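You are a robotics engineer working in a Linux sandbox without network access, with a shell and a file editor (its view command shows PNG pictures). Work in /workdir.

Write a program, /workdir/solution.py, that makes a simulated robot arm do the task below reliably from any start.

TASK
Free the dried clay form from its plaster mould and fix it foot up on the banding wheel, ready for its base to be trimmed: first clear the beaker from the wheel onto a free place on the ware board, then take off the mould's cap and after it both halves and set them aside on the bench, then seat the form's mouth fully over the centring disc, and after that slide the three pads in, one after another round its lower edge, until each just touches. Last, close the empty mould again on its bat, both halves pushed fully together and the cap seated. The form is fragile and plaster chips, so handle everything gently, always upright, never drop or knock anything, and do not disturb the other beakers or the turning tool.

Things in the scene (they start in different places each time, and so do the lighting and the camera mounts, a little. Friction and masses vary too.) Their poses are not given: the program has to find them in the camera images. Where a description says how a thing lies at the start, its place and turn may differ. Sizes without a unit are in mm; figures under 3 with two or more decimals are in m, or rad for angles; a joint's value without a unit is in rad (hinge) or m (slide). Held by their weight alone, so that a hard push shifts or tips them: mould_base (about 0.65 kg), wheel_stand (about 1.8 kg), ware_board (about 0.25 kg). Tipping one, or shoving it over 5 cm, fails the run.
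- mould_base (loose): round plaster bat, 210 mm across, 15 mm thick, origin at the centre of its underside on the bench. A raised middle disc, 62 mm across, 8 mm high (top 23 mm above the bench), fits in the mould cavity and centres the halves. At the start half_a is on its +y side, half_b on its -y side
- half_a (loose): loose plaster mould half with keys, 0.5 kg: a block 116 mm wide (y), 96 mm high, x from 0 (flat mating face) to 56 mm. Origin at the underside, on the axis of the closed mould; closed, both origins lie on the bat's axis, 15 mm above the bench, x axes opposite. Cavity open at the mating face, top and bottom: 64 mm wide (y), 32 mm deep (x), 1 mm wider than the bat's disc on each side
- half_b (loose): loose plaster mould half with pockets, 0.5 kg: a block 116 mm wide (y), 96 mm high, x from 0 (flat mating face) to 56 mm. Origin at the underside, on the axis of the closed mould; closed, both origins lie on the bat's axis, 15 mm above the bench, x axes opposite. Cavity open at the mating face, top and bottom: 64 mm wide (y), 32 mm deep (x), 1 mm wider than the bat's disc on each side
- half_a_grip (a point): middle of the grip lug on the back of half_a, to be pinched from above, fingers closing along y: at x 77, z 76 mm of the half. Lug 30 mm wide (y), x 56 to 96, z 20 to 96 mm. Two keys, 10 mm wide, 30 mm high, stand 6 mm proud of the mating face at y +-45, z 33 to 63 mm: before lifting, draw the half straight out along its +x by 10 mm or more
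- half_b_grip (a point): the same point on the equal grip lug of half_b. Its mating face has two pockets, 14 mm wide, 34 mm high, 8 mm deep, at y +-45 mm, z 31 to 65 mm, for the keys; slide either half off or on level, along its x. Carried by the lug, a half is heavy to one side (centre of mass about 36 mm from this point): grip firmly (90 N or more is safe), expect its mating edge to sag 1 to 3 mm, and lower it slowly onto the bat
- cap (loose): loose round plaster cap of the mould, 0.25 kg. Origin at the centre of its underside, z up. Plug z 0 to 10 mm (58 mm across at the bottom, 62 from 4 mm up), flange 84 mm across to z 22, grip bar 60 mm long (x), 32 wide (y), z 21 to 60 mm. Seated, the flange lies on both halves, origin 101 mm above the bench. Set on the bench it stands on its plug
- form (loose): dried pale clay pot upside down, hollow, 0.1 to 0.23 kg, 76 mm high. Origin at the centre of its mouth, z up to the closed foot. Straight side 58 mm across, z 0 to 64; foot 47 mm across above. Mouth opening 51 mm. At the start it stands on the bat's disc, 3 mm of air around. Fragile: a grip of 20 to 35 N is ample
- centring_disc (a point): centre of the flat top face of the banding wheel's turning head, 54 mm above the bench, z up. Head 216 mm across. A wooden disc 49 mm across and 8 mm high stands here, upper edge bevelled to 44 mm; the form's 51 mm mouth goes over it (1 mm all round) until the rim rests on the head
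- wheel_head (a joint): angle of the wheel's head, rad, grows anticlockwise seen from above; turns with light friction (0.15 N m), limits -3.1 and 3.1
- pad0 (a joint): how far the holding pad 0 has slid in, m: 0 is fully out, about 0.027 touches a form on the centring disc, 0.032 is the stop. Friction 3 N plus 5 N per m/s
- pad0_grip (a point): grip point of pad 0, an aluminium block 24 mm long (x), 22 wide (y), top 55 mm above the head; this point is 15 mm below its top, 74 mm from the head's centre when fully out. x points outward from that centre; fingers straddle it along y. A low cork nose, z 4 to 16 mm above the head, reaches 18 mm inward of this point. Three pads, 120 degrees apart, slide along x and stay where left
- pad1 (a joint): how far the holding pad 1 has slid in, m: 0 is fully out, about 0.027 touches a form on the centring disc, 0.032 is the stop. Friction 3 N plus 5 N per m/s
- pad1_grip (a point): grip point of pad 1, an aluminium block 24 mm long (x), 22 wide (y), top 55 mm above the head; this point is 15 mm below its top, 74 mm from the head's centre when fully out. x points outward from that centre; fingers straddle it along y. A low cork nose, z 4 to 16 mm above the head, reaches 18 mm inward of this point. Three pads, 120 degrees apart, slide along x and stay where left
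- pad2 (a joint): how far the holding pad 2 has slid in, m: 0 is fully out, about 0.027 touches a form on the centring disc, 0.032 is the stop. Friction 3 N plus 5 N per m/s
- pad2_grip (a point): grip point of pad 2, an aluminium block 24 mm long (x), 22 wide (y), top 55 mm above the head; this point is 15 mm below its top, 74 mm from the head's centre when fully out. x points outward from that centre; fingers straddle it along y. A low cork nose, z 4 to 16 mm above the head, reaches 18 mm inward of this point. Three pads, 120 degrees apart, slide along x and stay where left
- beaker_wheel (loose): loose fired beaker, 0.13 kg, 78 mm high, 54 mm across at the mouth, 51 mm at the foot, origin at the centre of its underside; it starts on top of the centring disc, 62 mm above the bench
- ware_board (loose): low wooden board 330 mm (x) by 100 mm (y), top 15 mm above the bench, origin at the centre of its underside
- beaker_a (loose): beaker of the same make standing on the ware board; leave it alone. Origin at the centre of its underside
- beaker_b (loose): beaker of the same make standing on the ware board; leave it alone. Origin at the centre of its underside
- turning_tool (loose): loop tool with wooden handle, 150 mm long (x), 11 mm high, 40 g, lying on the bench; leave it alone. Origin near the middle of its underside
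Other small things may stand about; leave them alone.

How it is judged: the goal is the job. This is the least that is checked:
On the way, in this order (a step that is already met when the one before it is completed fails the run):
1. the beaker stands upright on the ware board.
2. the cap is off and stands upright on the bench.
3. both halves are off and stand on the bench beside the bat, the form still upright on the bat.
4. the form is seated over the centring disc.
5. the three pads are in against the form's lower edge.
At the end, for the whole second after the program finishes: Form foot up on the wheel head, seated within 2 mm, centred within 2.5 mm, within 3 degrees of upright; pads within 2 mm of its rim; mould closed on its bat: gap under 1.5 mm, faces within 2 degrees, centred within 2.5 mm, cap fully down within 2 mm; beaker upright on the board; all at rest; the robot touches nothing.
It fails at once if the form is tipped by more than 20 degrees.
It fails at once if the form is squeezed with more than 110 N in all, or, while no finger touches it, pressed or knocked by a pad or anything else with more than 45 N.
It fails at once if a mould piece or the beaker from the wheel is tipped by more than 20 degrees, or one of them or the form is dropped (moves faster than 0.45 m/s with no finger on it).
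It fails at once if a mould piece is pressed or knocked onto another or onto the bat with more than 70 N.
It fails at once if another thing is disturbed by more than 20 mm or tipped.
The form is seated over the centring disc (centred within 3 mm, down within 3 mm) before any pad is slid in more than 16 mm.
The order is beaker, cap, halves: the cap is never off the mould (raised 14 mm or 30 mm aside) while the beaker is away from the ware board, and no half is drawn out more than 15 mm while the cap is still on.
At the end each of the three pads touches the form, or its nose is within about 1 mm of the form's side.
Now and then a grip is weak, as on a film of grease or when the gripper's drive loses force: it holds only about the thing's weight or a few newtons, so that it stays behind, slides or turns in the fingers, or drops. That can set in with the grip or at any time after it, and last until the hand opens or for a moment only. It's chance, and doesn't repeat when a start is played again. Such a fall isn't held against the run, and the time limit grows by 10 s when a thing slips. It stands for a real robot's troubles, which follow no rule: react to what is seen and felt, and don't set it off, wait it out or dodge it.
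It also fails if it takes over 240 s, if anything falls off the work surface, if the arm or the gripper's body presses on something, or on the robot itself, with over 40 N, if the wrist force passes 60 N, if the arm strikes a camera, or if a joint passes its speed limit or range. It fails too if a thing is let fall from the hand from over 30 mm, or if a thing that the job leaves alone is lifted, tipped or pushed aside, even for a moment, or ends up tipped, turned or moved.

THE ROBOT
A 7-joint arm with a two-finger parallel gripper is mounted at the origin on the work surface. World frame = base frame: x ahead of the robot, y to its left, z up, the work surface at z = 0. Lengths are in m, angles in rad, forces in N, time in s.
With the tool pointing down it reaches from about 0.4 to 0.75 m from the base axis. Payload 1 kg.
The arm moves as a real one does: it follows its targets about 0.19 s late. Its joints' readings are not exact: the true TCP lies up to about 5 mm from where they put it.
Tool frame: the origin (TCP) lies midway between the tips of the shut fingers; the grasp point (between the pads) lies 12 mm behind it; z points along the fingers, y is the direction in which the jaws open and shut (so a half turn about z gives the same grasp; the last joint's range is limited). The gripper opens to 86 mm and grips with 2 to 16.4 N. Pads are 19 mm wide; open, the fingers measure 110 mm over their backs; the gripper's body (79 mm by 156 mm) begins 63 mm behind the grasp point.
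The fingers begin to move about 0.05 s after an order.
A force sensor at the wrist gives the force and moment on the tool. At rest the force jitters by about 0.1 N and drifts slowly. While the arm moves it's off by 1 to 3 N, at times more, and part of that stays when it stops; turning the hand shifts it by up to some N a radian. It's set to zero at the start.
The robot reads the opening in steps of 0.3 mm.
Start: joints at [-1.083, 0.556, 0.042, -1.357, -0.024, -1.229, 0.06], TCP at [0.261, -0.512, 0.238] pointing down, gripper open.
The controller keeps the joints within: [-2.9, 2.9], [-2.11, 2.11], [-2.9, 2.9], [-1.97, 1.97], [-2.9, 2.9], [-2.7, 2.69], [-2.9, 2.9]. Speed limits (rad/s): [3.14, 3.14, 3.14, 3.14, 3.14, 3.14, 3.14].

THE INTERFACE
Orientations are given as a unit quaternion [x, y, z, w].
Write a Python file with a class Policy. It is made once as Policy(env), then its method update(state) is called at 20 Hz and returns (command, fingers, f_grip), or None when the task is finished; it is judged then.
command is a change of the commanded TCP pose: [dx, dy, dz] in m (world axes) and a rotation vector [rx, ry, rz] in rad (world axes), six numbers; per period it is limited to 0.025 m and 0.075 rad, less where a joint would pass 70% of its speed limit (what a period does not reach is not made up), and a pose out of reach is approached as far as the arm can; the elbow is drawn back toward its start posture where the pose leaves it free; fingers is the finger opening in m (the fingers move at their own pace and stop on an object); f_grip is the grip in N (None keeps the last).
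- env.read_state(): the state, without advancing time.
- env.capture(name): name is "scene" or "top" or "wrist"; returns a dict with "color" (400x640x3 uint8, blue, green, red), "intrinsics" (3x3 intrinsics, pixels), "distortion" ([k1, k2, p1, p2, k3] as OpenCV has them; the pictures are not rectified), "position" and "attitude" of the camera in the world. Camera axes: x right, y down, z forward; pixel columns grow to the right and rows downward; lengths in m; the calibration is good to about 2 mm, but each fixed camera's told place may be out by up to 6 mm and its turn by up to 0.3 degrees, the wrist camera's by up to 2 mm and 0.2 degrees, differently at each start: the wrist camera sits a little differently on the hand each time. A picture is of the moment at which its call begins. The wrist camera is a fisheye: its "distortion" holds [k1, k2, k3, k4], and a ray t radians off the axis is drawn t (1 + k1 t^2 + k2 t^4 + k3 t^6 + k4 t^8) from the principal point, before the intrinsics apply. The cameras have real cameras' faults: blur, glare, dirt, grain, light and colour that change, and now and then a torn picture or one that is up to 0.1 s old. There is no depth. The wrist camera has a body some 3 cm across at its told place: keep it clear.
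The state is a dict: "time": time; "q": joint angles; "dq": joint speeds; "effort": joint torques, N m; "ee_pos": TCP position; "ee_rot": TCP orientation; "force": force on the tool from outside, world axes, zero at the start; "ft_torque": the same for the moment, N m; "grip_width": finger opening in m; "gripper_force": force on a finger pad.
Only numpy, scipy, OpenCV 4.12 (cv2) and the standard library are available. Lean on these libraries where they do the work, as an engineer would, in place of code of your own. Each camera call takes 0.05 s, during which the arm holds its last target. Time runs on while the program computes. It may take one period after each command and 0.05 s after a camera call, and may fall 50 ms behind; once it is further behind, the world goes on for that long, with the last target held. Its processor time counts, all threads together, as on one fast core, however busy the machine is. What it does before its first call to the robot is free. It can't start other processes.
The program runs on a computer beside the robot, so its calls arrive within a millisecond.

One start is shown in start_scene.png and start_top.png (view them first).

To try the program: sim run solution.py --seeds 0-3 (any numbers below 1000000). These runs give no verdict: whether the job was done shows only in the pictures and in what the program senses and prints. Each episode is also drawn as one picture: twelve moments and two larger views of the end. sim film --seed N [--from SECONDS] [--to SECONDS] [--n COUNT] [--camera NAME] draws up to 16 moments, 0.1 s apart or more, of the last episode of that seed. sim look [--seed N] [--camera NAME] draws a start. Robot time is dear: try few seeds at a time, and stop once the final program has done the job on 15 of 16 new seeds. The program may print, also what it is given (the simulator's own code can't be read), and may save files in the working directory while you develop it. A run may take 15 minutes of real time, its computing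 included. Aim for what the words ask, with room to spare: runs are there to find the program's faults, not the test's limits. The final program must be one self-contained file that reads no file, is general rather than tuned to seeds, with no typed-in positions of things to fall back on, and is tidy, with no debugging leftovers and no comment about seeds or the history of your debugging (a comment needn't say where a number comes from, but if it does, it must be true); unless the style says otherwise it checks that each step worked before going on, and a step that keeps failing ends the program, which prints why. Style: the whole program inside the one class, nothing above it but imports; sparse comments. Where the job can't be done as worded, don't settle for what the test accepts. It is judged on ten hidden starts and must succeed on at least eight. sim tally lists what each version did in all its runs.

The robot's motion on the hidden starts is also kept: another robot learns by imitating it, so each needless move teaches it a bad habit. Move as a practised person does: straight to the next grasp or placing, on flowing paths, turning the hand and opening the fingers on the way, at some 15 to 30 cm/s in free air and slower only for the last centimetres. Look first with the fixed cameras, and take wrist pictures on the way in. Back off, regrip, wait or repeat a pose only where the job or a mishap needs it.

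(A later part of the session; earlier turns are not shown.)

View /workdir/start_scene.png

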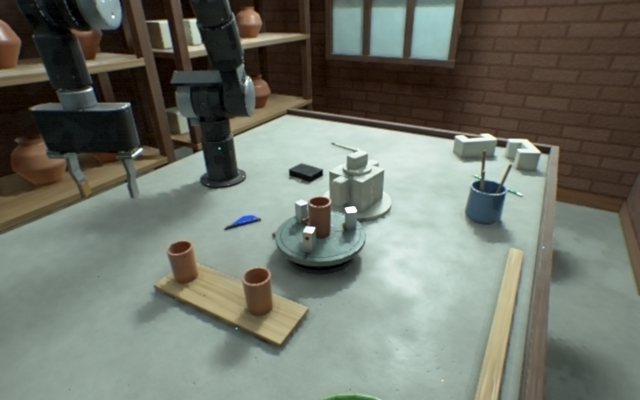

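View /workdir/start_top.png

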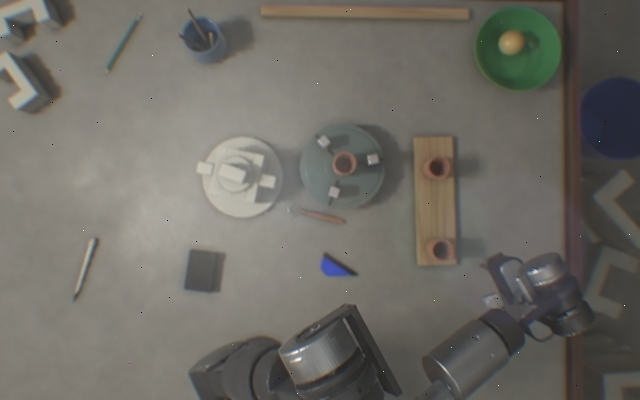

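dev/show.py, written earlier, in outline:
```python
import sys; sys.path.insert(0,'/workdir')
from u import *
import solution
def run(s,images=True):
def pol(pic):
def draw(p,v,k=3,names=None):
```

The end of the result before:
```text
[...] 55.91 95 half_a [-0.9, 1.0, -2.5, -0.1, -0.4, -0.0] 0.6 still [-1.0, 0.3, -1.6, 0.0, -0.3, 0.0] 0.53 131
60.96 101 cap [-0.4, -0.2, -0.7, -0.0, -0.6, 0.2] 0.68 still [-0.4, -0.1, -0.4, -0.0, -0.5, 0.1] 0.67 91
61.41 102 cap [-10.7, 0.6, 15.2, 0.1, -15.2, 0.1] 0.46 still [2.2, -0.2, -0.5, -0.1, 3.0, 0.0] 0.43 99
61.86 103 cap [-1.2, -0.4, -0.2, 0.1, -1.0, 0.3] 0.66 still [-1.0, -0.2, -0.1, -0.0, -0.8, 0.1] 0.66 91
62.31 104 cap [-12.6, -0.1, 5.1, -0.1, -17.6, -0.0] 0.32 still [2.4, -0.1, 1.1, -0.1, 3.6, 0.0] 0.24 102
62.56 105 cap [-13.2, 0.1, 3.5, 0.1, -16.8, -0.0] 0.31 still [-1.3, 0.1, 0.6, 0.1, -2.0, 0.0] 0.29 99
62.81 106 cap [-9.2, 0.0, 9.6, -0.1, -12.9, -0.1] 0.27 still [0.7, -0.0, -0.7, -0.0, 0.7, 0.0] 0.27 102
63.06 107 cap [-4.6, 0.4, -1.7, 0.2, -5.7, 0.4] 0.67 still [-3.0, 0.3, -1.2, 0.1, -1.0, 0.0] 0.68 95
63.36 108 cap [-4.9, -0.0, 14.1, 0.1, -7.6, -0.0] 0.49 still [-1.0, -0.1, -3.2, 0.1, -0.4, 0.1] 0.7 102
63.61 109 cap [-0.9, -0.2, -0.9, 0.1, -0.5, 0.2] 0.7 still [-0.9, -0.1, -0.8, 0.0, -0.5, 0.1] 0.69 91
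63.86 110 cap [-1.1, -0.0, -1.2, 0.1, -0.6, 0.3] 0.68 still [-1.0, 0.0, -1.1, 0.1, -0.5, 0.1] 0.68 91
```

```bash
cd /workdir/dev; python3 - <<'E'
from show import *
log,pics,ev=run(1)
t=np.array([l['time'] for l in log]);P=np.array([l['ee_pos'] for l in log])
for i,c in enumerate(pics[:60]):
    if len(c['shot']['distortion'])!=4: continue
    st=c['st'];Rt=R.from_quat(st['ee_rot']);k=np.abs(t-st['time']).argmin();v=(P[k]-P[k-1])/(t[k]-t[k-1])
    d=c['shot']['position']-st['ee_pos']-Rt.apply([.0662,-.01375,-.1434])
    print(i,'%.2f'%st['time'],d*1e3,v*1e3,'lag %.3f'%(d@v/(v@v)))
E
python3 show.py 1 pics 4.66 11.81 18.71 25.26 29.56 31.86 32.46 58.3 65.5
```

View /workdir/pics/a.png

```text
0 0.00 [-0.0 -0.1 -0.0] [ 5.0 10.4 -0.8] lag -0.005
3 2.46 [-7.9 -7.6  5.0] [ 189.1  183.8 -121.1] lag -0.042
4 2.71 [-9.8 -8.1 10.9] [ 129.8  105.1 -153.5] lag -0.074
5 2.96 [-0.0 -0.1 -0.0] [  33.3   32.8 -157.2] lag 0.000
6 3.21 [-0.4 -0.3  2.1] [  9.6   5.9 -53.3] lag -0.040
7 3.76 [-0.0 -0.1 -0.0] [-1.8  1.5 -0.0] lag -0.005
8 4.21 [-0.0 -0.1 -0.0] [-19.5   6.9  28.0] lag -0.001
9 4.66 [ 5.5 15.9 -1.7] [ -71.9 -212.1   11.5] lag -0.075
10 4.96 [ 5.6 17.0  3.2] [ -84.0 -230.0  -46.6] lag -0.073
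11 5.21 [-0.0 -0.1 -0.0] [ -28.2 -174.8  -86.8] lag 0.000
12 5.46 [-0.5  1.6  3.3] [ 12.6 -45.7 -83.1] lag -0.039
13 5.61 [-0.0 -0.1 -0.0] [  1.9  -3.9 -50.8] lag 0.001
14 9.46 [-0.1 -0.0 -0.0] [ 46.9 203.3  -0.6] lag -0.000
15 9.71 [-0.1 -0.0 -0.0] [ 46.3 138.0  -1.0] lag -0.000
16 9.96 [-2.1 -6.5  6.3] [ 15.4  79.5 -93.9] lag -0.074
17 10.21 [-0.0 -0.0 -0.0] [ 38.3  12.9 -69.3] lag 0.000
18 10.36 [-0.1 -0.0 -0.0] [-18.3   1.0 -73.1] lag 0.001
19 10.91 [-0.1 -0.0 -0.0] [-0.0  0.0 -0.1] lag 0.409
20 11.36 [-0.1 -0.0 -0.0] [-10.8   0.4  10.6] lag 0.000
21 11.81 [  2.4 -10.8  -1.4] [-40.1 154.6  14.3] lag -0.070
22 12.26 [  2.4 -10.2   0.5] [-58.1 245.2 -12.4] lag -0.042
23 12.71 [  4.6 -17.2   8.9] [ -60.6  225.6 -120.8] lag -0.076
24 13.16 [ 0.7 -2.7  5.2] [ -19.6   65.5 -127.0] lag -0.041
25 15.41 [-0.0 -0.0 -0.0] [  74.4 -279.1    5.1] lag 0.000
26 15.66 [-3.4 11.3  1.9] [  31.3 -147.2  -30.7] lag -0.078
27 15.91 [0.2 0.2 5.4] [  -9.9   -4.9 -123.6] lag -0.043
28 16.16 [-0.0 -0.0 -0.0] [   7.1   -7.4 -113.3] lag 0.000
29 16.36 [-0.2  0.7  4.5] [  6.0  -7.4 -54.2] lag -0.082
30 17.36 [-0.0 -0.0 -0.0] [-1.5 -1.2  1.4] lag 0.010
31 17.81 [ 1.0 -2.3 -0.2] [-30.6  54.3   5.1] lag -0.040
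32 18.26 [-0.0 -0.0 -0.0] [-55.5  44.1  40.8] lag -0.000
33 18.71 [ 5.9 -6.8 -0.3] [-146.4  160.2    7.2] lag -0.041
34 19.16 [-0.0 -0.0 -0.0] [ -73.3   31.5 -111.9] lag 0.000
35 21.91 [-0.0 -0.0 -0.0] [ 119.6 -240.8   10.0] lag 0.000
36 22.16 [-0.0 -0.0 -0.0] [  78.5 -130.9  -14.4] lag 0.000
37 22.41 [-2.5  0.6  6.7] [ 35.4   0.8 -91.8] lag -0.073
38 22.66 [ 0.1 -0.3  9.1] [  -5.0    5.9 -123.0] lag -0.074
39 22.91 [-0.0 -0.0 -0.0] [  1.6   6.3 -58.1] lag 0.001
40 23.91 [ 0.3 -0.1 -0.2] [-4.2  2.1  3.0] lag -0.061
41 24.36 [-0.3  2.9 -0.4] [  3.9 -70.9   7.3] lag -0.041
42 24.81 [-0.8  2.6 -2.3] [ 20.5 -62.5  53.2] lag -0.042
43 25.26 [-1.8  7.7 -0.2] [  51.3 -188.7    5.0] lag -0.041
44 27.86 [  2.4 -11.7  -0.1] [-59.1 280.0   1.2] lag -0.042
45 28.11 [-0.0 -0.0 -0.0] [-30.2 170.0   1.6] lag -0.000
46 28.36 [-0.0 -0.0 -0.0] [ -11.6  -20.6 -118.4] lag 0.000
47 28.61 [-0.0 -0.0 -0.0] [  1.7   3.2 -93.7] lag 0.000
48 28.76 [-0.0 -0.0 -0.0] [ -5.4   0.0 -54.8] lag 0.001
49 29.11 [-0.0 -0.1 -0.0] [ 0.0 -0.1 -0.1] lag 0.433
50 29.56 [ 1.9  0.5 -0.8] [-49.6 -14.5  15.3] lag -0.040
51 30.01 [-0.0 -0.0 -0.0] [ -24.3 -149.1  166.8] lag 0.000
52 30.46 [-0.0 -0.0 -0.0] [ -54.9 -231.1   10.0] lag 0.000
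53 30.91 [-0.0 -0.0 -0.0] [ -45.7 -251.6    0.3] lag 0.000
54 31.36 [-0.0 -0.0 -0.0] [ -25.5 -217.4   18.9] lag 0.000
55 31.61 [-0.0 -0.0 -0.0] [ -20.6 -166.5   -5.0] lag 0.000
56 31.86 [-0.8  7.1  6.0] [ 14.5 -91.8 -85.7] lag -0.074
57 32.11 [-0.0 -0.0 -0.0] [ 37.3 -40.5 -77.2] lag 0.000
58 32.46 [ 0.4 -0.0  3.5] [ -7.8   0.2 -43.8] lag -0.080
59 32.71 [ 0.1 -0.1  0.8] [ -2.5   1.5 -20.7] lag -0.040
```

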